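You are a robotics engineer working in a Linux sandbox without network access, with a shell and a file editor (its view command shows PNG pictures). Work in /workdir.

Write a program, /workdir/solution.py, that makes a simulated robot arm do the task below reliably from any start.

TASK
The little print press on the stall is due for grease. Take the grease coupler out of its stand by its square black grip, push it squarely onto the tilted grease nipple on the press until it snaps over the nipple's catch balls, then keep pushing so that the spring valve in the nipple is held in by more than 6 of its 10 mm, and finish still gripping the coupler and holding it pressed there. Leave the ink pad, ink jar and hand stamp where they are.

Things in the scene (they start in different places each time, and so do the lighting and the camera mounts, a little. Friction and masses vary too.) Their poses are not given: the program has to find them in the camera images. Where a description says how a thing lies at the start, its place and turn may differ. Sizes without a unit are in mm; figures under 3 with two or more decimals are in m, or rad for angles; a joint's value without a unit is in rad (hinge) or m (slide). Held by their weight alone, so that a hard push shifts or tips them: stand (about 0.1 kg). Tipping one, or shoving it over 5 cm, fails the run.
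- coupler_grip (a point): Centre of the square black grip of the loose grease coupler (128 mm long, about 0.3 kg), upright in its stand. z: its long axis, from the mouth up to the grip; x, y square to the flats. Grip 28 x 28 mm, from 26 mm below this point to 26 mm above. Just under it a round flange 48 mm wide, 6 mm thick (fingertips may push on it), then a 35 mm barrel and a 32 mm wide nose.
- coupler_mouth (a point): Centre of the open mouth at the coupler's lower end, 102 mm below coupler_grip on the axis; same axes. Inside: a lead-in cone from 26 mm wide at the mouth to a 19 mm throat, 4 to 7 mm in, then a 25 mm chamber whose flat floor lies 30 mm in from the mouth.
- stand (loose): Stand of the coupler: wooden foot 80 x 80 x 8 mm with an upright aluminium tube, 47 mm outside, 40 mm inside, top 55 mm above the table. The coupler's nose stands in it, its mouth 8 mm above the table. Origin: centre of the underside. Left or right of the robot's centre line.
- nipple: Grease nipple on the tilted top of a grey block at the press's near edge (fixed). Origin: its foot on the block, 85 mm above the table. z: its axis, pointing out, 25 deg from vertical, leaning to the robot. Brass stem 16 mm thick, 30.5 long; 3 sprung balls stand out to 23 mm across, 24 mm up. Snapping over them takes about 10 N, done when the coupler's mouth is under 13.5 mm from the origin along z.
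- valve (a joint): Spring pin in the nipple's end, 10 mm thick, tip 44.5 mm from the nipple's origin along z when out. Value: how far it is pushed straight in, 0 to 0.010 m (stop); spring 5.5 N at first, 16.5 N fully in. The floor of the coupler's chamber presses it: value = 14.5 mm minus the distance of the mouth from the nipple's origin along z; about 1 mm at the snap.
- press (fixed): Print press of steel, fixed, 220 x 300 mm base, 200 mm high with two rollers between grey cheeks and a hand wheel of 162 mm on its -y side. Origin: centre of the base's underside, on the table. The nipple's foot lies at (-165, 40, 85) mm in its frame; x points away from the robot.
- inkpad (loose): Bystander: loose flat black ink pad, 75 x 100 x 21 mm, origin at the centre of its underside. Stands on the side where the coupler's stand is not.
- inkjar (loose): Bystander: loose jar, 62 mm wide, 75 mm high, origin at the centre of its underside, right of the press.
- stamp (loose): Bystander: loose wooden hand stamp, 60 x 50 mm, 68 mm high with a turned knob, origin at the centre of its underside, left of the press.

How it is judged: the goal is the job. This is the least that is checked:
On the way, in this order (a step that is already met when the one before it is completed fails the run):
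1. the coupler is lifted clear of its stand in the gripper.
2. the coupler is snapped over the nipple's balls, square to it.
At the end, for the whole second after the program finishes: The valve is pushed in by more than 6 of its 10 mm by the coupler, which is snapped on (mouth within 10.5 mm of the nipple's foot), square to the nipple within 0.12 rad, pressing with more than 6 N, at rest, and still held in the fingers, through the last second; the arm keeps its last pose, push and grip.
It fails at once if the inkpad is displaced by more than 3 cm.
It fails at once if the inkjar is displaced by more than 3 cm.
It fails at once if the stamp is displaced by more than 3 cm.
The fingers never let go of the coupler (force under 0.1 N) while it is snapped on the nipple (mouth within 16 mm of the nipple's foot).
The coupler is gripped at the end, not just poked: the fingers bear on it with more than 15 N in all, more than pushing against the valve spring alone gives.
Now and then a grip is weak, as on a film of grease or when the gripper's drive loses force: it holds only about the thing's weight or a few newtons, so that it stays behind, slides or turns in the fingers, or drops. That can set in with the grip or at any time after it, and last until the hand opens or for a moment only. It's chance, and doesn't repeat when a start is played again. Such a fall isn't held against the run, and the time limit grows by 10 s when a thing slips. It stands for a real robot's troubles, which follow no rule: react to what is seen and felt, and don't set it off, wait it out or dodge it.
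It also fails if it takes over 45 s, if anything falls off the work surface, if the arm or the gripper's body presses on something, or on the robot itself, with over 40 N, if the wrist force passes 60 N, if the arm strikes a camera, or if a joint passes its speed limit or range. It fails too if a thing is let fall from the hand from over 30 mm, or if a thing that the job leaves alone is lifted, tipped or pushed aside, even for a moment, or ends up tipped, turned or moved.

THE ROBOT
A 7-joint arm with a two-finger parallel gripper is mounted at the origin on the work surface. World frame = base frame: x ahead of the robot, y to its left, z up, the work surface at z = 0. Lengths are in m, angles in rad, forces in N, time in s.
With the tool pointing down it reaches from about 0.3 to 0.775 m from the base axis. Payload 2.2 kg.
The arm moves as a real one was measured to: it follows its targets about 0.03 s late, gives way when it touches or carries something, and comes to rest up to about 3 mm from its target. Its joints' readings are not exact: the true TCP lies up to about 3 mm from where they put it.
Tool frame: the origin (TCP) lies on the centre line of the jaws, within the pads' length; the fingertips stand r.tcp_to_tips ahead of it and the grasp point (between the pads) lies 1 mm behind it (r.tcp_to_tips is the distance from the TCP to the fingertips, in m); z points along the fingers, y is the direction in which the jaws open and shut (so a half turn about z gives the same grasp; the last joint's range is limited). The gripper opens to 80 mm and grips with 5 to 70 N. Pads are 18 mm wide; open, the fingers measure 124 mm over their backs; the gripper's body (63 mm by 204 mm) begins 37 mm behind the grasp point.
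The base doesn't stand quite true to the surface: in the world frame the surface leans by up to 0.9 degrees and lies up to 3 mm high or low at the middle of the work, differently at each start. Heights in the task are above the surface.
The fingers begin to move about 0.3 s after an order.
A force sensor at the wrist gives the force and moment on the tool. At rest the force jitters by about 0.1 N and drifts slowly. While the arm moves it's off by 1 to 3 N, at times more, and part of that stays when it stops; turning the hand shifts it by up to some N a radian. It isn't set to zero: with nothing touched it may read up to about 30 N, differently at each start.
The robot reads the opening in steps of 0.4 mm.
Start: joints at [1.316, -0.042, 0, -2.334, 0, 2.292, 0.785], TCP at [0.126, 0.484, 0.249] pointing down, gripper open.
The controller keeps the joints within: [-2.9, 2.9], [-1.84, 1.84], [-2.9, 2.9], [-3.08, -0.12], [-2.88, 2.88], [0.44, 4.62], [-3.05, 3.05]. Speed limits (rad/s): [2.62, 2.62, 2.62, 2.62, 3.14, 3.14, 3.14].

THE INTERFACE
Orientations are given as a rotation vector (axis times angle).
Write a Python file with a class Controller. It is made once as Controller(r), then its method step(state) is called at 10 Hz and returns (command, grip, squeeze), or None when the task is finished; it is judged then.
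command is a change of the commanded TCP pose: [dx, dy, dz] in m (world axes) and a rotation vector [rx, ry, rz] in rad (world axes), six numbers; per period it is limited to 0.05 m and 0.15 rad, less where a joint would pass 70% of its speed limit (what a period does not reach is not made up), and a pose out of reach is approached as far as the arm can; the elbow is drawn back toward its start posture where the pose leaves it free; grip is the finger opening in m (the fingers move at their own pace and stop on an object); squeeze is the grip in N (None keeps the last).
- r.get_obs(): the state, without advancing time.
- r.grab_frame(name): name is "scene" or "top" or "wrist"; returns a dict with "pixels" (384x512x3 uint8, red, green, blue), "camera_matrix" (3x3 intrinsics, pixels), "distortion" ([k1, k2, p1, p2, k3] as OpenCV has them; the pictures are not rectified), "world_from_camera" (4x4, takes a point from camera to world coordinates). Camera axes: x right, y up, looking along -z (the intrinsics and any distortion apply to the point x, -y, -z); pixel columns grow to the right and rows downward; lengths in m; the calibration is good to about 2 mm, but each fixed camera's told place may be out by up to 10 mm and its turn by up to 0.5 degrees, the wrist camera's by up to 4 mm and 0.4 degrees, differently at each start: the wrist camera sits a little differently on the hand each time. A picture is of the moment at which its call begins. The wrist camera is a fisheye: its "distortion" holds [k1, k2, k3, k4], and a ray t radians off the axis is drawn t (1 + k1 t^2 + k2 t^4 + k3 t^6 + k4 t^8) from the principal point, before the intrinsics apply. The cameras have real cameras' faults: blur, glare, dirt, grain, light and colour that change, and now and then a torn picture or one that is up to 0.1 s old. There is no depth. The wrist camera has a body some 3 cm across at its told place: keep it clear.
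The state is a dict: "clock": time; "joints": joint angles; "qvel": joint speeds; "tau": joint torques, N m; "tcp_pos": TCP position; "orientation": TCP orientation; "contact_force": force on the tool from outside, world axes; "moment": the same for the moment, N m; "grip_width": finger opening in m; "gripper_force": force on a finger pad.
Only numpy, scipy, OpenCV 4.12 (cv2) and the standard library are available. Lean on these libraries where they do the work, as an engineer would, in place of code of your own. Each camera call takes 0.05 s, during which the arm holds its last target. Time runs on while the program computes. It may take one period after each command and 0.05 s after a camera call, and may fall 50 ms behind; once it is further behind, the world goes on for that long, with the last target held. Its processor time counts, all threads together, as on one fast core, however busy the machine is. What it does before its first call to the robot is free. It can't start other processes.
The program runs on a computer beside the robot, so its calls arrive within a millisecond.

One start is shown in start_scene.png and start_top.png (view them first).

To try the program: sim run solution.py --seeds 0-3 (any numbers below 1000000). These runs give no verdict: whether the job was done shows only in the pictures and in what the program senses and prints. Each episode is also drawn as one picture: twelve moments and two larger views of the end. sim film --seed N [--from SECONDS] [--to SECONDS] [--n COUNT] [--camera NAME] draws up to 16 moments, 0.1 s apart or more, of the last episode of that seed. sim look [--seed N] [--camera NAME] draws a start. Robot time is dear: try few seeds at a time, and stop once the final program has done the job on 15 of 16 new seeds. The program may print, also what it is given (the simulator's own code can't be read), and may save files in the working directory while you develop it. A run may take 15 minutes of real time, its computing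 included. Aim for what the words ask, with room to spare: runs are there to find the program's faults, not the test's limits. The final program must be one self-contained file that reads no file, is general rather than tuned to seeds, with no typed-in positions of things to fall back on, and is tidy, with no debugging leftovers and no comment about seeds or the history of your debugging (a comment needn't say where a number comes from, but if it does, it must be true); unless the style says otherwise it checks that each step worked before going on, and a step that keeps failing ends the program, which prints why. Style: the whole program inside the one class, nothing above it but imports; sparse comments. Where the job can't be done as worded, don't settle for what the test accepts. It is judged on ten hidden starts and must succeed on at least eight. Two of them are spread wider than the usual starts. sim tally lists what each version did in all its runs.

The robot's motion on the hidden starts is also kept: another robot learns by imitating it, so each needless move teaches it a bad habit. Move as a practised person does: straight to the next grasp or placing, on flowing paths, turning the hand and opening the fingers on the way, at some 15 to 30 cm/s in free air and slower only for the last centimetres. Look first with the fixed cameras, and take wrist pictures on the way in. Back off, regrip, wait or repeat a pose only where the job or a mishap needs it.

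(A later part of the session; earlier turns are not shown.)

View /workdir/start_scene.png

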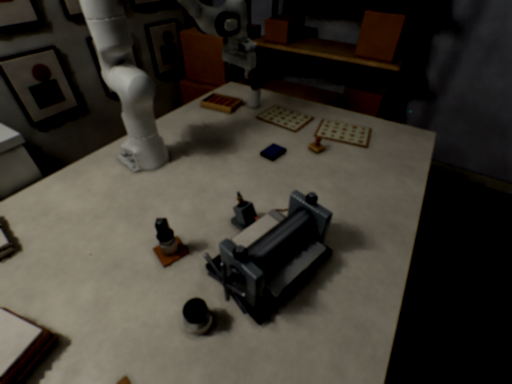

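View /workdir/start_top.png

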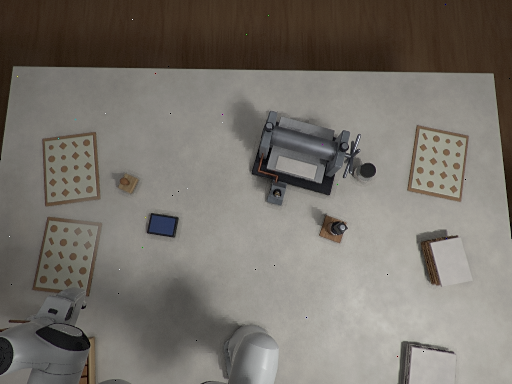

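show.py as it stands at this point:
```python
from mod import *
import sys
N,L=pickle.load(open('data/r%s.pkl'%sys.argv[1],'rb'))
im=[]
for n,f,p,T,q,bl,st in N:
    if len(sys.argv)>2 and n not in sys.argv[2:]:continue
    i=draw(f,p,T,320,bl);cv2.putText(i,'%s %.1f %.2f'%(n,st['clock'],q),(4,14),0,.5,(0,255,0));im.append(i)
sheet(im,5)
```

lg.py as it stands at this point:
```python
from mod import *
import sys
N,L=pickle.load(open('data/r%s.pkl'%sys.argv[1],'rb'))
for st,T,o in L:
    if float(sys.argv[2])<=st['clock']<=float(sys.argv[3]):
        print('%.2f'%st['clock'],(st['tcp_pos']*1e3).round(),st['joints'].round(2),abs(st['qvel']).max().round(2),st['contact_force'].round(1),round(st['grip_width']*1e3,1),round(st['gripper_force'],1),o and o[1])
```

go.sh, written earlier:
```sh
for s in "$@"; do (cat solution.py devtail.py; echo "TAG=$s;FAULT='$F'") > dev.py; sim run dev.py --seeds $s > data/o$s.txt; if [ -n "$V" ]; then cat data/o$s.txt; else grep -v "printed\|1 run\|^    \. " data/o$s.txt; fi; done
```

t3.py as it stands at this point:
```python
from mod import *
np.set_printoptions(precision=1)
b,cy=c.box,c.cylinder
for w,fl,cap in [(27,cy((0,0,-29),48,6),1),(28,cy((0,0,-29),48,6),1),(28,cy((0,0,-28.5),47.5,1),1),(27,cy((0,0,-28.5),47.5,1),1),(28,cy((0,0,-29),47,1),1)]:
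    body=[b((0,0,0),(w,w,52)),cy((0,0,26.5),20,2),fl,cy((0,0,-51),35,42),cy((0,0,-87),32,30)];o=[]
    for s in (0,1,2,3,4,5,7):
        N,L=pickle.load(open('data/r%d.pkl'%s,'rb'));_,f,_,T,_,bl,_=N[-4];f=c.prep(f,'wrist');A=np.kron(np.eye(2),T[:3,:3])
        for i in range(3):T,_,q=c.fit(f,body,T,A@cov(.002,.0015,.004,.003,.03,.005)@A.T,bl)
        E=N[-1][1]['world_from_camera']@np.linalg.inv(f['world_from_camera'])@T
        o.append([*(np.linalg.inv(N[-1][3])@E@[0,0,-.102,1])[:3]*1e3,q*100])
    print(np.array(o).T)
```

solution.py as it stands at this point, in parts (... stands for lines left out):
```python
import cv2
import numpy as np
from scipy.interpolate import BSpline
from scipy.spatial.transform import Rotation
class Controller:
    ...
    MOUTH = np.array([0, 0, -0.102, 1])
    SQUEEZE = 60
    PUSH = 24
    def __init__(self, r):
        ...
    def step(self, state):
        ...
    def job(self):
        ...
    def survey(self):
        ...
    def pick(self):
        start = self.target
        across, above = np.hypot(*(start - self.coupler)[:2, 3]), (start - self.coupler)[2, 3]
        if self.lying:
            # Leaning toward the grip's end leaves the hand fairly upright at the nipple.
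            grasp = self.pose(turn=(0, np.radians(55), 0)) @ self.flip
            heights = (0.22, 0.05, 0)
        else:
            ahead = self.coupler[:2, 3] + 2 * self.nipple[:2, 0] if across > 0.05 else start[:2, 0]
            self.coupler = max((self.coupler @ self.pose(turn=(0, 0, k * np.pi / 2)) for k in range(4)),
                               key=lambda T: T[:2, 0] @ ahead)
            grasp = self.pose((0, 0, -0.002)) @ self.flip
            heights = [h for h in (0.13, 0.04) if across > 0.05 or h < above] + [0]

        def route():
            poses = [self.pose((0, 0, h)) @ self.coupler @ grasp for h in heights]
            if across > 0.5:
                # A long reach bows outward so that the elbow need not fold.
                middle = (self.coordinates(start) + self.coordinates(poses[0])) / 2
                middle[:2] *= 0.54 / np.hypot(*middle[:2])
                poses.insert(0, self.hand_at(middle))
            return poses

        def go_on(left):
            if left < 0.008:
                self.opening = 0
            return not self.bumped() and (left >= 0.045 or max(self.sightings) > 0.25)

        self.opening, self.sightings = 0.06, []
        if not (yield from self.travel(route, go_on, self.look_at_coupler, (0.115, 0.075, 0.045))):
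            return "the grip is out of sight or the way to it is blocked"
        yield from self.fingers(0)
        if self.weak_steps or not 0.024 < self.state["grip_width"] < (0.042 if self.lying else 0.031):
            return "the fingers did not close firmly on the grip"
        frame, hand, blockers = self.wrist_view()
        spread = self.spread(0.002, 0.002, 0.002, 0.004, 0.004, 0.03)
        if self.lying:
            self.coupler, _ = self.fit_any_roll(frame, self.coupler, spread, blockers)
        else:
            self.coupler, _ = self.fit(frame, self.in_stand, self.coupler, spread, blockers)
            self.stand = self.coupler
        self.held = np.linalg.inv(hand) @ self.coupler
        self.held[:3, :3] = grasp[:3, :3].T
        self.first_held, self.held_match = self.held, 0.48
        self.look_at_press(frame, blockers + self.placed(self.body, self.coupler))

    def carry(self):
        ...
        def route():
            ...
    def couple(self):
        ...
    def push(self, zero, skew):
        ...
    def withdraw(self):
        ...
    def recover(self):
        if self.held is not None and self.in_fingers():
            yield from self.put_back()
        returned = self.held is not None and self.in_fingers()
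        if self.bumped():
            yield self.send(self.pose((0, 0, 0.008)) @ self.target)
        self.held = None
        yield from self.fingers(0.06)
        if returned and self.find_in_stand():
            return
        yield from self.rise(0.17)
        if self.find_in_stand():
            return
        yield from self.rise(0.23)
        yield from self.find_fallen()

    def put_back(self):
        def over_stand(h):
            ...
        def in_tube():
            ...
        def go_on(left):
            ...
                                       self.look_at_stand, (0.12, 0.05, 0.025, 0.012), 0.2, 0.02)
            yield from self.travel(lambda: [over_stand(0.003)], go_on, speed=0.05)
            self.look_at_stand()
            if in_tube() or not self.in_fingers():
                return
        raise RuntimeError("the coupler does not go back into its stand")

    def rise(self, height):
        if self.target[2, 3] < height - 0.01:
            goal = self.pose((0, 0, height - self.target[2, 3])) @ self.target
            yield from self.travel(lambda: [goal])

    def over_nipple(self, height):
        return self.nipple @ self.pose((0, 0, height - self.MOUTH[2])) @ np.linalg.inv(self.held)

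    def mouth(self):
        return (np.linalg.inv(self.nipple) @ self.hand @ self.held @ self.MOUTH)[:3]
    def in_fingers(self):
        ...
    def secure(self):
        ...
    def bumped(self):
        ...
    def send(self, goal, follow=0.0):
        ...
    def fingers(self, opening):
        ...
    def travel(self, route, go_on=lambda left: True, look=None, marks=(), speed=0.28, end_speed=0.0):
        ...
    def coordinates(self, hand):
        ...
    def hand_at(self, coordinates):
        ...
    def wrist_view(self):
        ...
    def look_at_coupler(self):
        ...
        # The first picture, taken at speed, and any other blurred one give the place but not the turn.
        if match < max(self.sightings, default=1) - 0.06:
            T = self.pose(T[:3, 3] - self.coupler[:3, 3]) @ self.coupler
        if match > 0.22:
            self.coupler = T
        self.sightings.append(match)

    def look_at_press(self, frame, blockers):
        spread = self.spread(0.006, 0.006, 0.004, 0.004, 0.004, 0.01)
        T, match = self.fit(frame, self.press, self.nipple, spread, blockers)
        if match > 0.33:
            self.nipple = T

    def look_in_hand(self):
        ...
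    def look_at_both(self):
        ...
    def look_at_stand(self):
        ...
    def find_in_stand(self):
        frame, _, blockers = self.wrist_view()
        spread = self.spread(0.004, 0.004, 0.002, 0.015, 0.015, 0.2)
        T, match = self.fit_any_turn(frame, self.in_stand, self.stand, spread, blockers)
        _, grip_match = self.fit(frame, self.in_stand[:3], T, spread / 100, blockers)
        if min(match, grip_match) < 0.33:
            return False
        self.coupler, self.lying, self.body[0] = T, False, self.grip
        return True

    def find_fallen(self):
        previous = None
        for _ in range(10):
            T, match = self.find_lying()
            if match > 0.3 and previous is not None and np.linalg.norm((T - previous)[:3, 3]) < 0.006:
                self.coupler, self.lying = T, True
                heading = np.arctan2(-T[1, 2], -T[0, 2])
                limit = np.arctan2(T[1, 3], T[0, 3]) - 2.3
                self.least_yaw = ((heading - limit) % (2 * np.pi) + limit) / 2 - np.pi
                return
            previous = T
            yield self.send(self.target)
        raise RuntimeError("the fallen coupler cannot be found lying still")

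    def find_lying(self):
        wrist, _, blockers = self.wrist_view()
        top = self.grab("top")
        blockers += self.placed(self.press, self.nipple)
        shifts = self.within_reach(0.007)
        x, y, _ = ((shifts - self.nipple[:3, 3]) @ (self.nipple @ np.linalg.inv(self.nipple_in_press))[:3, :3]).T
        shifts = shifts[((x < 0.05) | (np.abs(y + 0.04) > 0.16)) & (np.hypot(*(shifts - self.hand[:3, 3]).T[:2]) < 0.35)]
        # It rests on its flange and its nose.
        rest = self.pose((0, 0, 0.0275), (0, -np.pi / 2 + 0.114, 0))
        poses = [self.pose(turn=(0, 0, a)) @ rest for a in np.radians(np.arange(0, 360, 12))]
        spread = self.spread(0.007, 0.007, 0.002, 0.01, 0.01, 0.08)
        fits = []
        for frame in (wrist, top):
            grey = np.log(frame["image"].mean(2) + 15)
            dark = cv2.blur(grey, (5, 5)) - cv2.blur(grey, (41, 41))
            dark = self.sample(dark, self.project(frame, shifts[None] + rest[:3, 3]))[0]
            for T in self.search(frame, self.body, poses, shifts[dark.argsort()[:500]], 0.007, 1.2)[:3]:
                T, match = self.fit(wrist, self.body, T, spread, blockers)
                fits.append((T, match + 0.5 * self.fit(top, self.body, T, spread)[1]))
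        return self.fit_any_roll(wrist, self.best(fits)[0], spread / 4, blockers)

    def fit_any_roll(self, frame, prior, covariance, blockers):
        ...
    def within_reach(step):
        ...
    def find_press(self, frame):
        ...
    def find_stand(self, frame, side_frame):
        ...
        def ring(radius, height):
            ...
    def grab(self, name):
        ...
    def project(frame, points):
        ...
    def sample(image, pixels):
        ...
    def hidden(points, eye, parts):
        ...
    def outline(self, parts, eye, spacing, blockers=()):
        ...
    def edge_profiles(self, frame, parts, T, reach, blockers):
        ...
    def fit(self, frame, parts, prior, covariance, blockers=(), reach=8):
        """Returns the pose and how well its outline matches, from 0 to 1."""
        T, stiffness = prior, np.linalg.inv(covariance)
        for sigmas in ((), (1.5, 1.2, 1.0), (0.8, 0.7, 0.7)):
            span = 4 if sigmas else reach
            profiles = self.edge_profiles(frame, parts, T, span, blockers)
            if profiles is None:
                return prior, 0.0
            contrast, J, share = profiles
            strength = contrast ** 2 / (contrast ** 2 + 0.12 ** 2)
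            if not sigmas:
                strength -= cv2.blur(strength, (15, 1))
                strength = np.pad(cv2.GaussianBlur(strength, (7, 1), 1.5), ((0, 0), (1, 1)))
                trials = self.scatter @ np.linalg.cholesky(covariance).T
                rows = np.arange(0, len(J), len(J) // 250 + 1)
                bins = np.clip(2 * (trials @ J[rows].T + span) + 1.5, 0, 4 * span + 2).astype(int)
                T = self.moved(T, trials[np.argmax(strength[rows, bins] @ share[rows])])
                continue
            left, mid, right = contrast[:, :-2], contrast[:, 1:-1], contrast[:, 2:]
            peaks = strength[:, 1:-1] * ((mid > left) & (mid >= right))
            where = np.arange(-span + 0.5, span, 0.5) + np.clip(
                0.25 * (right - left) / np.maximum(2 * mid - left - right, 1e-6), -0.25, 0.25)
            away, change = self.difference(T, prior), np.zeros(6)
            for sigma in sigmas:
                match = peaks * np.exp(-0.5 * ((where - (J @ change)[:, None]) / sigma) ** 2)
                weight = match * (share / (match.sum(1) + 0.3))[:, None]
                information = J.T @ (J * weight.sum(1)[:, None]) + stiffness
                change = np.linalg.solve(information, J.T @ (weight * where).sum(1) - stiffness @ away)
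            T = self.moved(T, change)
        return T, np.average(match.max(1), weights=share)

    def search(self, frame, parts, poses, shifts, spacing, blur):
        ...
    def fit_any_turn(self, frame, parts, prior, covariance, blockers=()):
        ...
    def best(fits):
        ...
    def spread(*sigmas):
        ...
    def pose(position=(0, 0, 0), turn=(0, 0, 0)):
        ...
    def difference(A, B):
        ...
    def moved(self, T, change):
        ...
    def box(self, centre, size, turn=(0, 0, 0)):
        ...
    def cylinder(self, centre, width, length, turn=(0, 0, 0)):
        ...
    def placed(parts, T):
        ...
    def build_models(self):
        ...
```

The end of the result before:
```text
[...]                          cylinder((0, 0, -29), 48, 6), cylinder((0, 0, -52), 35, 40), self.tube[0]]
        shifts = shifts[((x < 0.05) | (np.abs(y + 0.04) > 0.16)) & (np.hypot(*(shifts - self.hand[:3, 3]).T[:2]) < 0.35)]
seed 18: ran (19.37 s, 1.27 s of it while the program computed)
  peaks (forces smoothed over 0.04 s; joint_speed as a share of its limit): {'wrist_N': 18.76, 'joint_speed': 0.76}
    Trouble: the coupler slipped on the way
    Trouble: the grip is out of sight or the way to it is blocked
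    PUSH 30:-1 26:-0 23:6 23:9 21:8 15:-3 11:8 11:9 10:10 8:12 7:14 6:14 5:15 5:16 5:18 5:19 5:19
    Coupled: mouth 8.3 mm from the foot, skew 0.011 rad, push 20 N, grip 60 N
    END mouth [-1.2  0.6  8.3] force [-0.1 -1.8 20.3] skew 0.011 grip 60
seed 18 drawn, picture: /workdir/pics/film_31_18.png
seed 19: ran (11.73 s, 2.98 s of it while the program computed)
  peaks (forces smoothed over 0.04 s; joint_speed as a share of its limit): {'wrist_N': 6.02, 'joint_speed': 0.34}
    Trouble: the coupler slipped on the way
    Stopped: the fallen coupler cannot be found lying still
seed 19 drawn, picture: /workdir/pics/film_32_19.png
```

```bash
cd /workdir; grep -v "look_at_press" data/o18.txt | sed -n 10,34p; tail -17 data/o19.txt; python3 show.py 18 find_lying look_at_coupler find_in_stand; python3 - <<'E'
import pickle,cv2,numpy as np
im=[]
for s in (18,19):
    N,L=pickle.load(open('data/r%d.pkl'%s,'rb'));F=[n for n in N if n[0]=='find_lying'];im.append(np.hstack([F[i][1]['pixels'][...,::-1] for i in (0,1,-1)]))
cv2.imwrite('pics/b.png',np.vstack(im))
E
```

View /workdir/pics/b.png

View /workdir/pics/a.png

```text
    . 3.76 carry1 [ 0.8  0.3 -0.1 -2.4  0.1  2.6  0.9]
    . 4.31 look_in_hand [-0.  -1.6  4.5] [ 0.  -0.1 -0. ] 0.39 17 
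    . 5.02 look_in_hand [-0.7 -1.8  3.5] [ 0.  -0.3 -0.1] 0.56 2 
    Trouble: the coupler slipped on the way
    . 5.37 recover1 [ 0.5 -0.2 -0.1 -2.6 -0.4  2.7  1.6]
    . 5.37 look_in_hand [-0.7 -1.8  3.5] [ 0.  -0.3 -0.1] 0.15 17 
    . 5.62 look_in_hand [-0.7 -1.8  3.5] [ 0.  -0.3 -0.1] 0.15 18 
    . 6.17 find_in_stand [411.  282.8 114.1] [-5.3 -0.1  0.1] 0.6 4 [np.float64(0.53), np.float64(0.57), np.float64(0.49), np.float64(0.6)]
    . 6.17 pick2 [ 0.5 -0.2 -0.1 -2.6 -0.4  2.7  1.6]
    . 6.83 look_at_coupler [407.7 298.1 112. ] [-34.6  -0.1   0.1] 0.25 3 
    . 7.08 look_at_coupler [411.4 297.6 112.3] [-13.   -0.1   0.1] 0.2 3 
    . 7.42 look_at_coupler [409.9 291.  106.6] [-28.5  -0.1   0.1] 0.22 3 
    Trouble: the grip is out of sight or the way to it is blocked
    . 7.42 recover2 [ 0.6  0.2  0.  -2.4 -0.   2.5  1.5]
    . 8.07 find_in_stand [412.  292.  112.3] [14.   1.1  0. ] 0.27 4 [np.float64(0.27), np.float64(0.23), np.float64(0.24), np.float64(0.24)]
    . 9.03 find_lying [397.4 100.7  27.7] [ 50.5 -83.5  -0.6] 0.43 4 
    . 9.48 find_lying [398.4  98.9  27. ] [ 43.6 -83.5  -0. ] 0.4 4 
    . 9.48 pick3 [ 0.6  0.   0.  -2.3 -0.   2.3  1.5]
    . 11.12 look_at_coupler [398.1  99.3  27.3] [ 47.2 -83.5  -0.1] 0.59 4 
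    . 11.37 look_at_coupler [398.1  99.3  27.3] [ 47.3 -83.5  -0.1] 0.59 4 
    . 11.72 look_at_coupler [398.7  99.1  27.8] [ 47.8 -83.5  -0.4] 0.46 4 
    . 12.87 carry2 [ 2.3 -0.7 -2.2 -2.8  0.4  3.6 -0.5]
    . 14.17 look_in_hand [-0.7 -1.3 -1.9] [  0.  -55.   -0.1] 0.39 2 
    . 14.72 look_in_hand [-1.5 -1.5  0.1] [  0.2 -48.6  -0.5] 0.49 3 
    . 15.17 look_in_hand [-1.4 -1.6 -0.2] [  0.3 -48.6  -0.6] 0.51 2 
    . 5.08 look_at_press [511.4 227.6  81.3] [-15.4 -25.6   1.2] 0.34 1 
    Trouble: the coupler slipped on the way
    . 5.38 recover1 [ 0.6 -0.2 -0.1 -2.5 -0.6  2.6  2.1]
    . 5.88 find_in_stand [333.4 352.1 111.7] [-1.6 -0.1  0.2] 0.0 4 [0.0, 0.0, 0.0, 0.0]
    . 5.88 find_lying [356.  281.8  27.4] [ 63.4 -83.6   0.2] 0.18 4 
    . 6.36 find_lying [326.5 285.9  27.8] [ 60.2 -83.5  -0.1] 0.15 4 
    . 6.78 find_lying [330.2 248.8  27.2] [-106.2  -83.6   -0.1] 0.29 4 
    . 7.22 find_lying [402.4 323.5  27.5] [-23.4 -83.5   0. ] 0.11 4 
    . 7.7 find_lying [512.3 245.2  27.3] [162.7 -83.7  -0.3] 0.23 4 
    . 8.16 find_lying [512.9 244.5  27.4] [162.9 -83.6  -0.2] 0.23 4 
    . 8.62 find_lying [512.5 243.7  27.3] [157.1 -83.6  -0.1] 0.23 4 
    . 9.09 find_lying [511.3 241.5  27.3] [163.  -83.7  -0.2] 0.23 4 
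    . 9.53 find_lying [308.8 256.3  27.6] [ 60.7 -83.5  -0.1] 0.32 4 
    . 9.98 find_lying [369.7 344.4  27.5] [-117.7  -83.5    0. ] 0.23 4 
    Stopped: the fallen coupler cannot be found lying still
seed 19 drawn, picture: /workdir/pics/film_32_19.png
1 run
```

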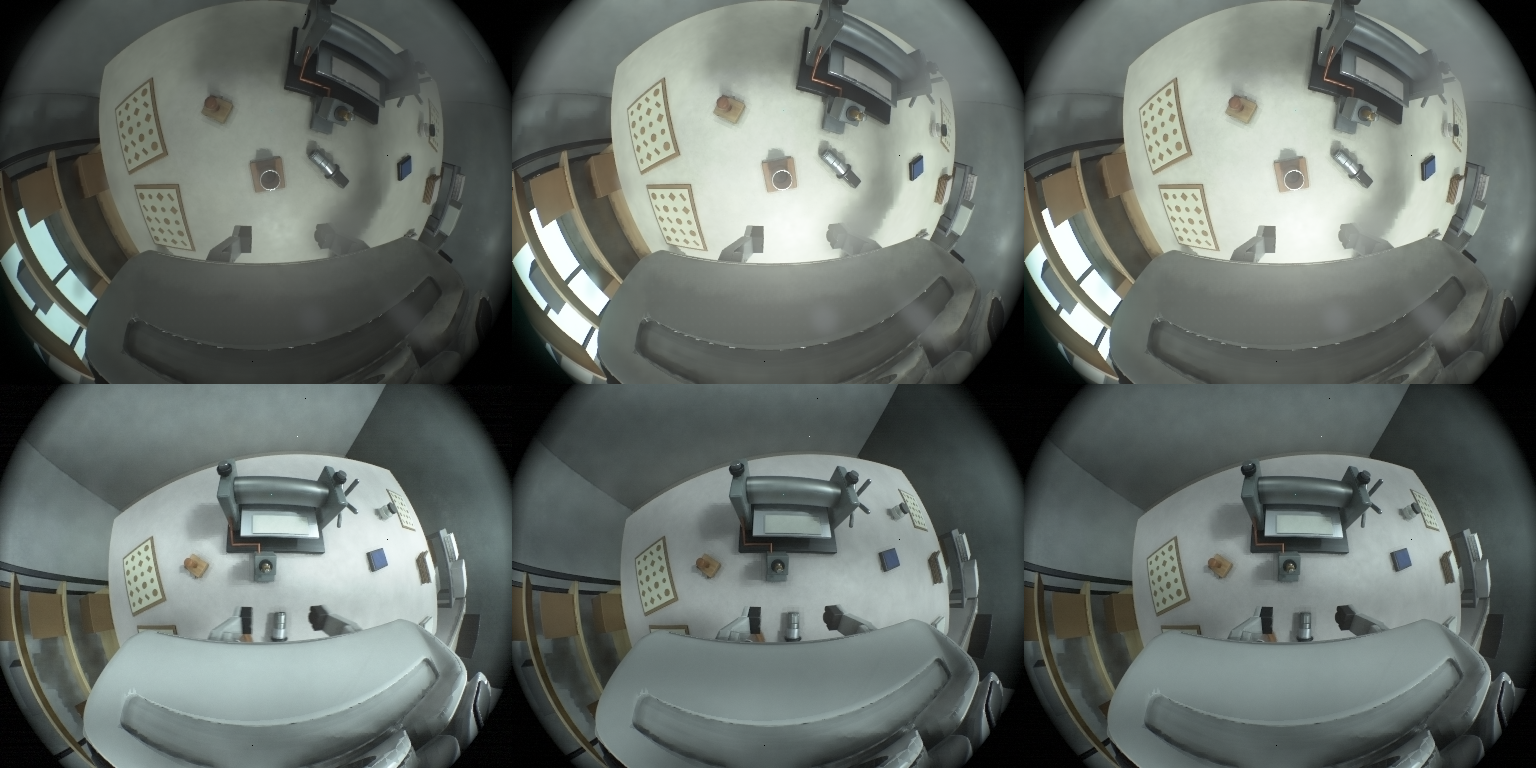

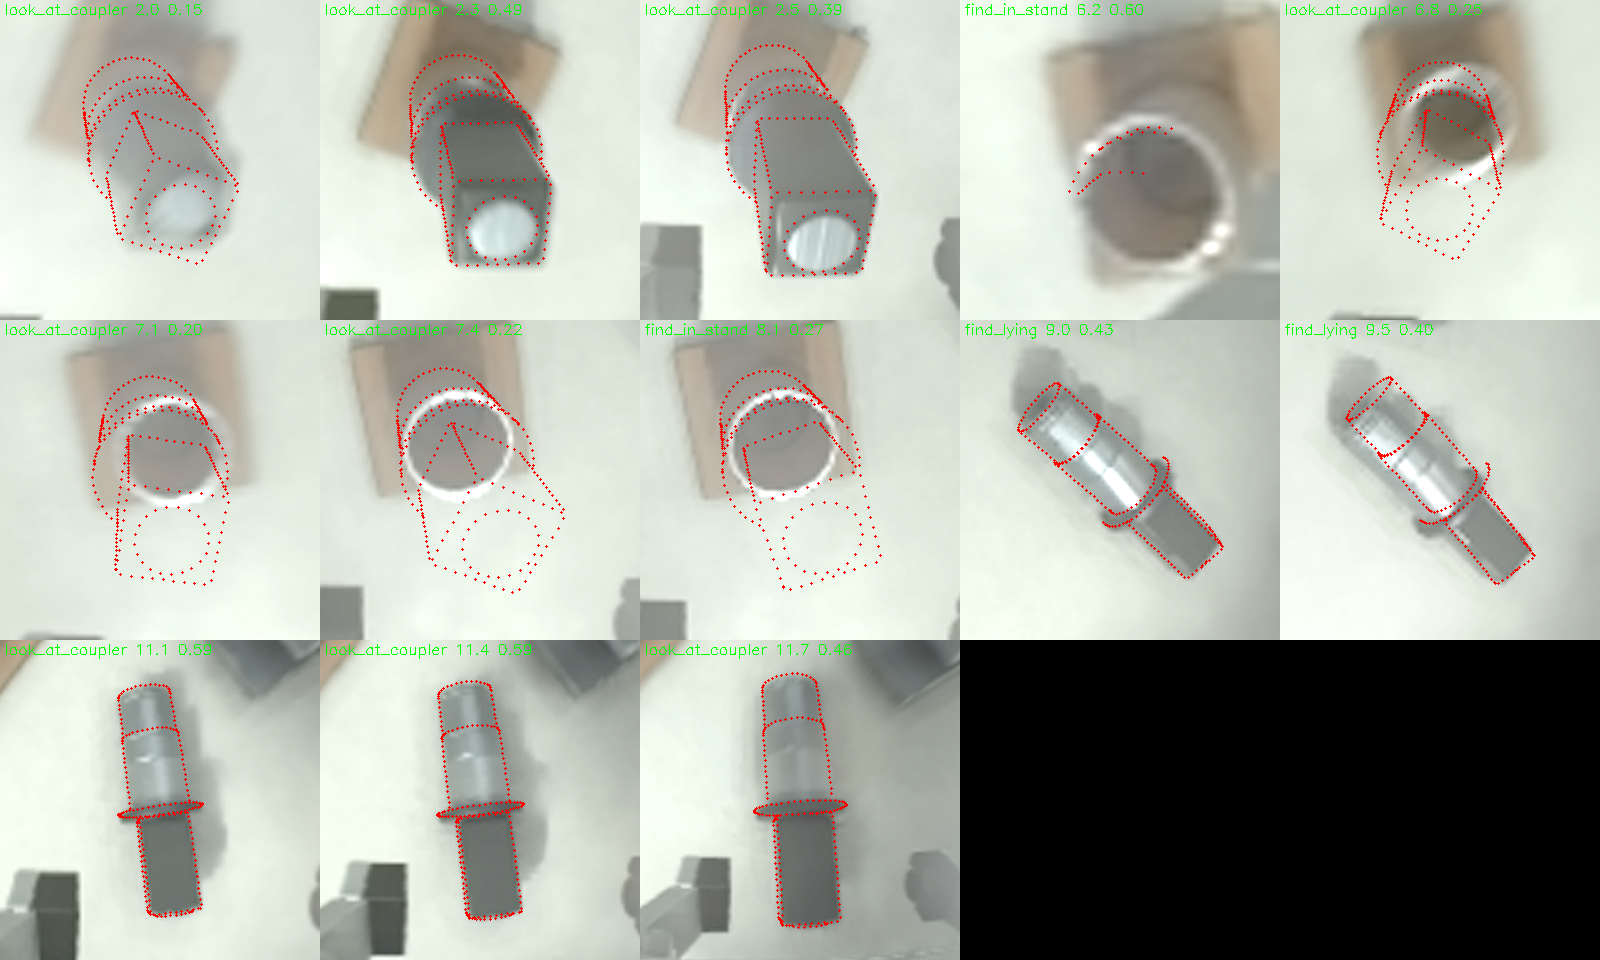

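```bash
cd /workdir; python3 - <<'E'
s=open('solution.py').read()
def rep(a,b):
    global s
    assert s.count(a)==1,a
    s=s.replace(a,b)
rep("""    def rise(self, height):
        if self.target[2, 3] < height - 0.01:
            goal = self.pose((0, 0, height - self.target[2, 3])) @ self.target
            yield from self.travel(lambda: [goal])
""","""    def overlook(self, height):
        \"\"\"Raises and levels the hand so that it hides neither the stand nor the table below.\"\"\"
        raised = self.coordinates(self.target)
        raised[2] = max(raised[2], height)
        level = raised * [1, 1, 1, 1, 0, 0]
        if np.hypot(*raised[4:]) > 0.1:
            level[:2] += 0.4 * (self.stand[:2, 3] - level[:2])
        yield from self.travel(lambda: [self.hand_at(raised), self.hand_at(level)])
""")
s=s.replace("self.rise(","self.overlook(")
rep("return T, np.average(match.max(1), weights=share)","return T, match.max(1) @ share / max(share.sum(), 45)")
rep("""        if min(match, grip_match) < 0.33:""","""        if min(match, grip_match) < 0.33 or self.hidden(T[None, :3, 3], frame["world_from_camera"][:3, 3], blockers[:1]):""".replace("if min(match, grip_match) < 0.33 or self.hidden(T[None, :3, 3], frame[\"world_from_camera\"][:3, 3], blockers[:1]):","behind_hand = self.hidden(T[None, :3, 3], frame[\"world_from_camera\"][:3, 3], blockers[:1])[0]\n        if behind_hand or min(match, grip_match) < 0.33:"))
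rep("""        shifts = shifts[((x < 0.05) | (np.abs(y + 0.04) > 0.16)) & (np.hypot(*(shifts - self.hand[:3, 3]).T[:2]) < 0.35)]""","""        beside_press = (x < 0.05) | (np.abs(y + 0.04) > 0.16)
        shifts = shifts[beside_press & (np.hypot(*(shifts - self.hand[:3, 3]).T[:2]) < 0.35)]""")
open('solution.py','w').write(s)
E
F=drop:carry1:8 bash go.sh 18 19; grep find_stand data/o1[89].txt
```

```text
seed 18: ran (32.77 s, 1.88 s of it while the program computed)
  peaks (forces smoothed over 0.04 s; joint_speed as a share of its limit): {'wrist_N': 19.39, 'joint_speed': 0.82}
    Trouble: the coupler slipped on the way
    Trouble: the fingers did not close firmly on the grip
    Trouble: the coupler slipped on the way
    PUSH 33:-1 28:-0 24:1 23:7 21:7 17:-2 12:8 11:9 10:11 7:12 6:14 5:15 5:21 5:17 5:19 5:20
    Coupled: mouth 6.3 mm from the foot, skew 0.011 rad, push 20 N, grip 57 N
    END mouth [1.8 0.7 6.3] force [-3.1 -2.6 20.2] skew 0.011 grip 57
seed 18 drawn, picture: /workdir/pics/film_33_18.png
seed 19: ran (25.76 s, 1.36 s of it while the program computed)
  peaks (forces smoothed over 0.04 s; joint_speed as a share of its limit): {'wrist_N': 16.75, 'joint_speed': 0.83}
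    Trouble: the coupler slipped on the way
    Trouble: the fingers did not close firmly on the grip
    Trouble: the coupler slipped on the way
    Stopped: the coupler does not go back into its stand
seed 19 drawn, picture: /workdir/pics/film_34_19.png
data/o18.txt:    . 0.0 find_stand [419.3 295.2 109.7] [26.5 -0.  -0. ] 0.67 14 0.66
data/o19.txt:    . 0.0 find_stand [345.8 358.1 109.4] [-1.7 -0.   0. ] 0.62 14 0.53
```

```bash
cd /workdir; for s in 18 19; do grep -v "look_at_press" data/o$s.txt | sed -n '13,$p'|cut -c1-110; done; python3 lg.py 19 8 17 | awk 'NR%2'; python3 show.py 19 find_lying look_at_coupler look_in_hand
```

View /workdir/pics/a.png

```text
    Trouble: the coupler slipped on the way
    . 5.33 recover1 [ 0.5 -0.2 -0.1 -2.6 -0.4  2.7  1.6]
    . 5.33 look_in_hand [-0.9 -1.6  3.3] [ 0.  -0.3 -0.1] 0.18 17 
    . 5.58 look_in_hand [-0.9 -1.6  3.3] [ 0.  -0.3 -0.1] 0.17 17 
    . 7.22 find_in_stand [413.8 290.6 113.7] [58.8 -0.2  0.6] 0.38 4 [np.float64(0.32), np.float64(0.36), np.f
    . 7.22 pick2 [ 0.5 -0.1 -0.1 -2.3 -0.   2.3  1.4]
    . 7.88 look_at_coupler [411.8 292.5 114.4] [-10.7   0.4   0.4] 0.23 3 
    . 8.12 look_at_coupler [411.2 292.1 111.1] [-1.3  0.4  0.4] 0.29 3 
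    . 8.38 look_at_coupler [410.1 292.6 103.9] [-2.8  0.5  0.4] 0.27 3 
    Trouble: the fingers did not close firmly on the grip
    . 10.32 recover2 [ 0.6  0.3  0.1 -2.4 -0.   2.7  1.5]
    . 12.22 find_in_stand [412.4 291.2 111.9] [13.3  1.4  0.1] 0.32 4 [np.float64(0.32), np.float64(0.25), np.
    . 13.18 find_lying [360.9 172.8  27.7] [ 14.5 -83.5  -1.6] 0.5 4 
    . 13.62 find_lying [360.9 172.6  27.9] [ 14.7 -83.5  -1.4] 0.49 4 
    . 13.62 pick3 [ 0.6 -0.   0.  -2.3 -0.   2.3  1.5]
    . 15.01 look_at_coupler [360.5 173.   27.6] [ 14.5 -83.5  -1.4] 0.54 4 
    . 15.26 look_at_coupler [359.9 172.6  27.1] [ 14.5 -83.5  -1.5] 0.51 4 
    . 15.51 look_at_coupler [360.1 172.4  26.7] [ 14.7 -83.5  -1.6] 0.48 4 
    . 17.46 carry2 [-1.7 -0.8  2.2 -2.8 -0.5  3.9  1.8]
    . 18.51 look_in_hand [-9.1 -2.5 -6.1] [  0.  -44.9   0. ] 0.4 18 
    Trouble: the coupler slipped on the way
    . 18.51 recover3 [-0.6 -0.3  0.9 -2.9 -0.7  3.3  1.7]
    . 18.51 look_in_hand [-9.3 -2.6 -6.4] [  0.  -44.8   0. ] 0.36 17 
    . 19.89 look_in_hand [-8.1 -3.2 -4. ] [  0.  -45.1   0. ] 0.41 2 
    . 20.34 look_in_hand [-6.4 -2.6 -0.2] [ -0.  -48.    0.2] 0.41 3 
    . 20.34 look_at_stand [413.6 290.7 114.4] [25.2 -0.2  0. ] 0.55 1 
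    . 20.59 look_in_hand [-6.2 -2.7  0.3] [ -0.1 -48.1   0.3] 0.42 2 
    . 20.59 look_at_stand [414.4 291.1 114.3] [25.2 -0.2  0. ] 0.37 1 
    . 20.74 look_in_hand [-5.8 -2.7  1.1] [ -0.1 -48.4   0.3] 0.43 2 
    . 20.74 look_at_stand [414.6 291.1 114.3] [25.2 -0.2  0. ] 0.46 1 
    . 22.29 look_in_hand [-6.2 -2.7  0.7] [ -0.2 -48.2   0.4] 0.34 17 
    . 22.29 look_at_stand [414.7 290.8 114.3] [25.2 -0.2  0. ] 0.45 1 
    . 23.07 find_in_stand [418.9 293.8 114.8] [53.6  2.7  1. ] 0.44 4 [np.float64(0.37), np.float64(0.34), np.
    . 23.07 pick4 [ 0.5  0.7  0.  -1.6  0.1  1.5  0.9]
    . 23.82 look_at_coupler [413.2 289.5 111.2] [58.8  2.7  0.9] 0.38 3 
    . 24.07 look_at_coupler [412.6 288.4 110.3] [60.3  2.7  0.9] 0.35 3 
    . 24.43 look_at_coupler [412.8 288.3 110.2] [66.1  2.6  0.9] 0.35 3 
    . 26.38 carry3 [ 0.6  0.3  0.1 -2.4 -0.   2.6  0.3]
    . 27.43 look_in_hand [-1.8 -3.1  3.8] [-0.  -3.2 -0.1] 0.32 18 
    . 28.15 look_in_hand [-1.8 -2.9  4.1] [ 0.  -3.2 -0.1] 0.43 2 
    . 28.7 look_in_hand [-1.9 -2.8  4.3] [ 0.  -3.3 -0.2] 0.43 2 
    . 28.95 look_in_hand [-1.9 -2.8  4.4] [ 0.  -3.4 -0.2] 0.41 2 
    . 29.1 look_in_hand [-2.  -2.8  4.3] [ 0.  -3.4 -0.2] 0.42 2 
    . 29.35 couple1 [ 0.2 -0.   0.1 -2.5 -0.6  2.8  1.8]
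    PUSH 33:-1 28:-0 24:1 23:7 21:7 17:-2 12:8 11:9 10:11 7:12 6:14 5:15 5:21 5:17 5:19 5:20
    . 31.35 look_in_hand [-2.4 -3.2  3.8] [ 0.  -3.4 -0.3] 0.41 2 
    Coupled: mouth 6.3 mm from the foot, skew 0.011 rad, push 20 N, grip 57 N
    END mouth [1.8 0.7 6.3] force [-3.1 -2.6 20.2] skew 0.011 grip 57
seed 18 drawn, picture: /workdir/pics/film_33_18.png
1 run
    . 5.08 look_in_hand [-0.8  1.   4.1] [ 0.  -0.3 -0.1] 0.18 18 
    Trouble: the coupler slipped on the way
    . 5.38 recover1 [ 0.6 -0.2 -0.1 -2.5 -0.6  2.6  2.1]
    . 7.18 find_in_stand [339.3 352.  109.1] [-22.8   0.2  -0.2] 0.42 4 [np.float64(0.39), np.float64(0.42), n
    . 7.18 pick2 [ 0.7 -0.1 -0.  -2.4 -0.   2.3  1.7]
    . 7.83 look_at_coupler [335.7 355.1 110.2] [-6.   0.3 -0.1] 0.28 3 
    . 8.08 look_at_coupler [335.7 353.7 105.4] [-4.8  0.4 -0. ] 0.31 3 
    . 8.33 look_at_coupler [334.3 352.7 103. ] [7.2 0.3 0.2] 0.26 3 
    Trouble: the fingers did not close firmly on the grip
    . 10.28 recover2 [ 0.7  0.2  0.1 -2.4 -0.   2.7  1.5]
    . 12.18 find_in_stand [335.2 354.4 109. ] [12.3  1.2 -1.1] 0.31 4 [np.float64(0.3), np.float64(0.28), np.f
    . 13.13 find_lying [343.2 265.8  27.1] [-13.  -83.1  -0.5] 0.49 4 
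    . 13.57 find_lying [343.2 265.4  26.6] [-14.9 -83.1   0.9] 0.49 4 
    . 13.57 pick3 [ 0.8 -0.   0.  -2.4  0.   2.3  1.5]
    . 14.91 look_at_coupler [343.7 268.7  26. ] [-14.3 -83.1   0.8] 0.48 4 
    . 15.16 look_at_coupler [343.4 268.7  24.9] [-14.5 -83.1   0.7] 0.49 4 
    . 15.41 look_at_coupler [341.4 269.8  24.4] [-15.3 -83.1   0.4] 0.47 4 
    . 17.36 carry2 [ 1.7  0.7 -1.  -2.6 -0.8  3.3  2.7]
    . 18.31 look_in_hand [-0.9 -1.6 -2.9] [ -0.  -54.9   0. ] 0.34 17 
    . 18.89 look_in_hand [  4.7  -2.6 -11.2] [ -0.3 -66.5   0.2] 0.37 18 
    Trouble: the coupler slipped on the way
    . 18.89 recover3 [ 2.8  0.2 -2.2 -2.5  0.2  2.4  1.5]
    . 18.89 look_in_hand [ 5.1 -2.2 -9.9] [ -0.4 -66.7   0.4] 0.36 2 
    . 20.14 look_in_hand [ 5.  -2.6 -9.9] [ -0.4 -66.9   0.3] 0.31 17 
    . 20.71 look_in_hand [ 5.4 -2.4 -8.3] [ -0.5 -67.    0.3] 0.33 2 
    . 20.71 look_at_stand [334.9 356.4 110.4] [ 2.7 -0.1 -0.4] 0.43 1 
    . 20.96 look_in_hand [ 5.5 -2.  -7.3] [ -0.5 -67.1   0.2] 0.31 2 
    . 20.96 look_at_stand [330.5 357.2 110.5] [ 2.7 -0.1 -0.4] 0.25 1 
    . 21.21 look_in_hand [ 5.8 -1.7 -6.3] [ -0.5 -67.1   0.2] 0.32 2 
    . 21.21 look_at_stand [333.8 355.5 110.6] [ 2.7 -0.1 -0.3] 0.37 1 
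    . 21.96 look_in_hand [ 6.  -1.8 -5.6] [ -0.5 -67.2   0. ] 0.34 2 
    . 21.96 look_at_stand [334.6 355.2 110.8] [ 2.7 -0.1 -0.4] 0.38 1 
    . 21.96 look_in_hand [ 5.9 -1.7 -5.4] [ -0.5 -67.2  -0.1] 0.34 2 
    . 21.96 look_at_stand [334.5 355.2 110.8] [ 2.7 -0.1 -0.4] 0.39 1 
    . 22.16 look_in_hand [ 6.  -1.7 -5. ] [ -0.5 -67.2  -0.2] 0.35 2 
    . 22.16 look_at_stand [334.4 354.9 110.8] [ 2.7 -0.1 -0.3] 0.4 1 
    . 22.51 look_in_hand [ 5.8 -1.5 -6. ] [ -0.6 -67.1  -0.2] 0.32 2 
    . 22.51 look_at_stand [333.2 355.1 110.6] [ 2.7 -0.1 -0.4] 0.26 1 
    . 22.66 look_in_hand [ 5.6 -1.8 -6.7] [ -0.7 -67.   -0.2] 0.33 2 
    . 22.66 look_at_stand [334.5 355.2 110.6] [ 2.7 -0.1 -0.3] 0.42 1 
    . 23.21 look_in_hand [ 5.7 -1.7 -6.6] [ -0.7 -67.1  -0.2] 0.33 2 
    . 23.21 look_at_stand [335.2 355.5 110.8] [ 2.7 -0.1 -0.3] 0.36 1 
    . 23.21 look_in_hand [ 5.9 -1.6 -5.8] [ -0.8 -67.2  -0.2] 0.36 2 
    . 23.21 look_at_stand [334.6 355.1 111. ] [ 2.7 -0.1 -0.3] 0.33 1 
    . 23.61 look_in_hand [ 5.7 -1.6 -6.7] [ -0.9 -67.1  -0.2] 0.33 2 
    . 23.61 look_at_stand [333.8 354.8 110.8] [ 2.7 -0.1 -0.3] 0.27 1 
    . 23.86 look_in_hand [ 5.4 -1.8 -7.1] [ -1.  -67.1  -0.2] 0.33 2 
    . 23.86 look_at_stand [334.9 355.4 110.9] [ 2.7 -0.1 -0.3] 0.42 1 
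    . 24.41 look_in_hand [ 5.7 -1.6 -6.6] [ -1.1 -67.2  -0.1] 0.34 2 
    . 24.41 look_at_stand [335.1 355.4 111.2] [ 2.7 -0.1 -0.3] 0.36 1 
    Stopped: the coupler does not go back into its stand
seed 19 drawn, picture: /workdir/pics/film_34_19.png
1 run
8.08 [339. 351. 174.] [ 0.75  0.07  0.05 -2.42  0.    2.49  1.98] 0.42 [-1.6 -6.5  6.1] 60.0 0.0 0.06
8.33 [336. 355. 149.] [ 0.76  0.13  0.05 -2.43 -0.01  2.55  1.94] 0.82 [-2.8 -5.1  6.5] 60.0 0.0 0.06
8.58 [335. 354. 127.] [ 0.75  0.18  0.06 -2.44 -0.01  2.62  1.78] 0.78 [-1.4 -5.9  6. ] 60.0 0.0 0.06
8.78 [334. 353. 111.] [ 0.74  0.21  0.07 -2.45 -0.02  2.66  1.63] 0.75 [-1.4 -5.7  4.6] 60.0 0.0 0.06
8.98 [334. 352. 104.] [ 0.72  0.23  0.08 -2.45 -0.03  2.68  1.52] 0.26 [-2.2 -5.7  5.2] 60.0 0.0 0
9.18 [335. 352. 101.] [ 0.72  0.24  0.08 -2.45 -0.03  2.68  1.5 ] 0.01 [-2.  -5.4  5.1] 60.0 0.0 0
9.38 [335. 353. 101.] [ 0.72  0.24  0.08 -2.44 -0.03  2.68  1.5 ] 0.02 [-1.7 -5.5  4.8] 44.2 0.0 0
9.58 [335. 353. 101.] [ 0.73  0.24  0.08 -2.44 -0.03  2.68  1.5 ] 0.03 [-1.7 -5.5  4.8] 24.5 0.0 0
9.78 [335. 353. 101.] [ 0.73  0.24  0.07 -2.44 -0.03  2.68  1.5 ] 0.02 [-1.7 -5.3  4.9] 4.3 0.0 0
9.98 [335. 353. 101.] [ 0.74  0.24  0.07 -2.44 -0.02  2.68  1.5 ] 0.02 [-1.5 -5.5  4.8] 0.4 0.0 0
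10.18 [335. 353. 101.] [ 0.74  0.24  0.06 -2.44 -0.02  2.68  1.5 ] 0.02 [-1.9 -5.6  5.2] 0.4 0.0 0
10.38 [335. 353. 101.] [ 0.75  0.24  0.06 -2.44 -0.02  2.68  1.5 ] 0.02 [-1.6 -5.6  5.1] 0.4 0.0 0.06
10.58 [335. 353. 101.] [ 0.75  0.24  0.06 -2.44 -0.02  2.68  1.49] 0.02 [-1.9 -5.5  5. ] 0.4 0.0 0.06
10.78 [335. 353. 101.] [ 0.76  0.24  0.05 -2.44 -0.02  2.68  1.49] 0.02 [-1.7 -5.2  5.1] 16.2 0.0 0.06
10.98 [335. 353. 101.] [ 0.76  0.24  0.05 -2.44 -0.01  2.68  1.49] 0.02 [-1.8 -5.5  4.9] 35.9 0.0 0.06
11.18 [335. 353. 101.] [ 0.76  0.24  0.05 -2.44 -0.01  2.68  1.49] 0.02 [-1.8 -5.4  5. ] 56.1 0.0 0.06
11.38 [336. 354. 112.] [ 0.76  0.21  0.04 -2.44 -0.01  2.66  1.49] 0.37 [-1.5 -5.1  2.9] 60.0 0.0 0.06
11.58 [335. 353. 141.] [ 0.77  0.14  0.04 -2.44 -0.    2.58  1.48] 0.24 [-1.8 -4.8  6. ] 60.0 0.0 0.06
11.78 [334. 352. 150.] [ 0.77  0.12  0.04 -2.44 -0.    2.56  1.48] 0.13 [-1.1 -5.2  4. ] 60.0 0.0 0.06
11.98 [334. 353. 163.] [ 0.77  0.09  0.04 -2.44 -0.    2.53  1.48] 0.14 [-2.4 -5.3  5.1] 60.0 0.0 0.06
12.18 [334. 353. 169.] [ 0.77  0.07  0.04 -2.44 -0.    2.51  1.48] 0.03 [-1.8 -5.5  4.9] 60.0 0.0 0.06
12.43 [335. 353. 181.] [ 0.78  0.05  0.03 -2.43 -0.    2.48  1.48] 0.35 [-1.9 -4.8  3.1] 60.0 0.0 0.06
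12.63 [334. 352. 207.] [ 0.78 -0.01  0.03 -2.42 -0.    2.41  1.48] 0.19 [-1.7 -5.2  5.3] 60.0 0.0 0.06
12.83 [335. 353. 215.] [ 0.78 -0.02  0.03 -2.41 -0.    2.39  1.48] 0.14 [-1.2 -5.3  4.6] 60.0 0.0 0.06
13.03 [334. 353. 227.] [ 0.78 -0.04  0.03 -2.4   0.    2.36  1.48] 0.11 [-2.2 -5.2  5. ] 60.0 0.0 0.06
13.57 [334. 352. 230.] [ 0.79 -0.05  0.03 -2.4   0.    2.35  1.48] 0.01 [-1.7 -5.   4.9] 60.0 0.0 0.06
14.11 [337. 347. 232.] [ 0.78 -0.07  0.02 -2.43 -0.03  2.39  1.53] 0.56 [-1.4 -4.2  4.9] 60.0 0.0 0.06
14.31 [338. 322. 234.] [ 0.76 -0.15  0.03 -2.54 -0.19  2.5   1.73] 1.33 [-1.3 -5.1  5.7] 60.0 0.0 0.06
14.51 [339. 289. 224.] [ 0.65 -0.22  0.09 -2.67 -0.5   2.62  2.09] 2.15 [-2.  -5.9  6.8] 60.0 0.0 0.06
14.71 [339. 266. 188.] [ 0.51 -0.16  0.19 -2.72 -0.9   2.69  2.51] 1.96 [-2.5 -5.4  6. ] 60.0 0.0 0.06
14.91 [342. 266. 136.] [ 0.46  0.01  0.21 -2.66 -1.2   2.74  2.8 ] 1.22 [-1.3 -5.5  5.8] 60.0 0.0 0.06
15.16 [342. 267. 105.] [ 0.47  0.12  0.19 -2.62 -1.4   2.74  3.  ] 0.96 [-2.3 -5.3  6.3] 60.0 0.0 0.06
15.41 [344. 270.  86.] [ 0.75  0.19 -0.11 -2.59 -1.43  2.79  3.04] 2.06 [-1.3 -5.4  6.2] 60.0 0.0 0.06
15.66 [333. 266.  64.] [ 1.12  0.27 -0.46 -2.59 -1.37  2.9   3.05] 1.89 [-1.5 -6.1  5.5] 60.0 0.0 0.06
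15.86 [330. 267.  43.] [ 1.49  0.44 -0.81 -2.58 -1.25  3.06  3.04] 1.73 [-3.  -5.   4.7] 60.0 0.0 0.06
16.06 [336. 272.  32.] [ 1.67  0.61 -0.96 -2.57 -1.13  3.21  3.04] 0.49 [-2.  -4.1  5. ] 60.0 0.0 0
16.26 [342. 269.  27.] [ 1.68  0.66 -0.98 -2.57 -1.07  3.26  3.  ] 0.27 [-1.3 -5.2  5.4] 60.0 0.0 0
16.46 [340. 270.  28.] [ 1.7   0.66 -0.98 -2.58 -1.02  3.26  2.95] 0.29 [-2.5 -6.1  5.3] 44.2 0.3 0
16.66 [341. 270.  28.] [ 1.7   0.66 -0.98 -2.59 -0.96  3.27  2.9 ] 0.28 [-1.6 -4.9  3.4] 33.6 54.6 0
16.86 [341. 269.  28.] [ 1.71  0.66 -0.98 -2.61 -0.9   3.27  2.85] 0.29 [-1.9 -5.1  3.1] 33.6 54.7 0
```

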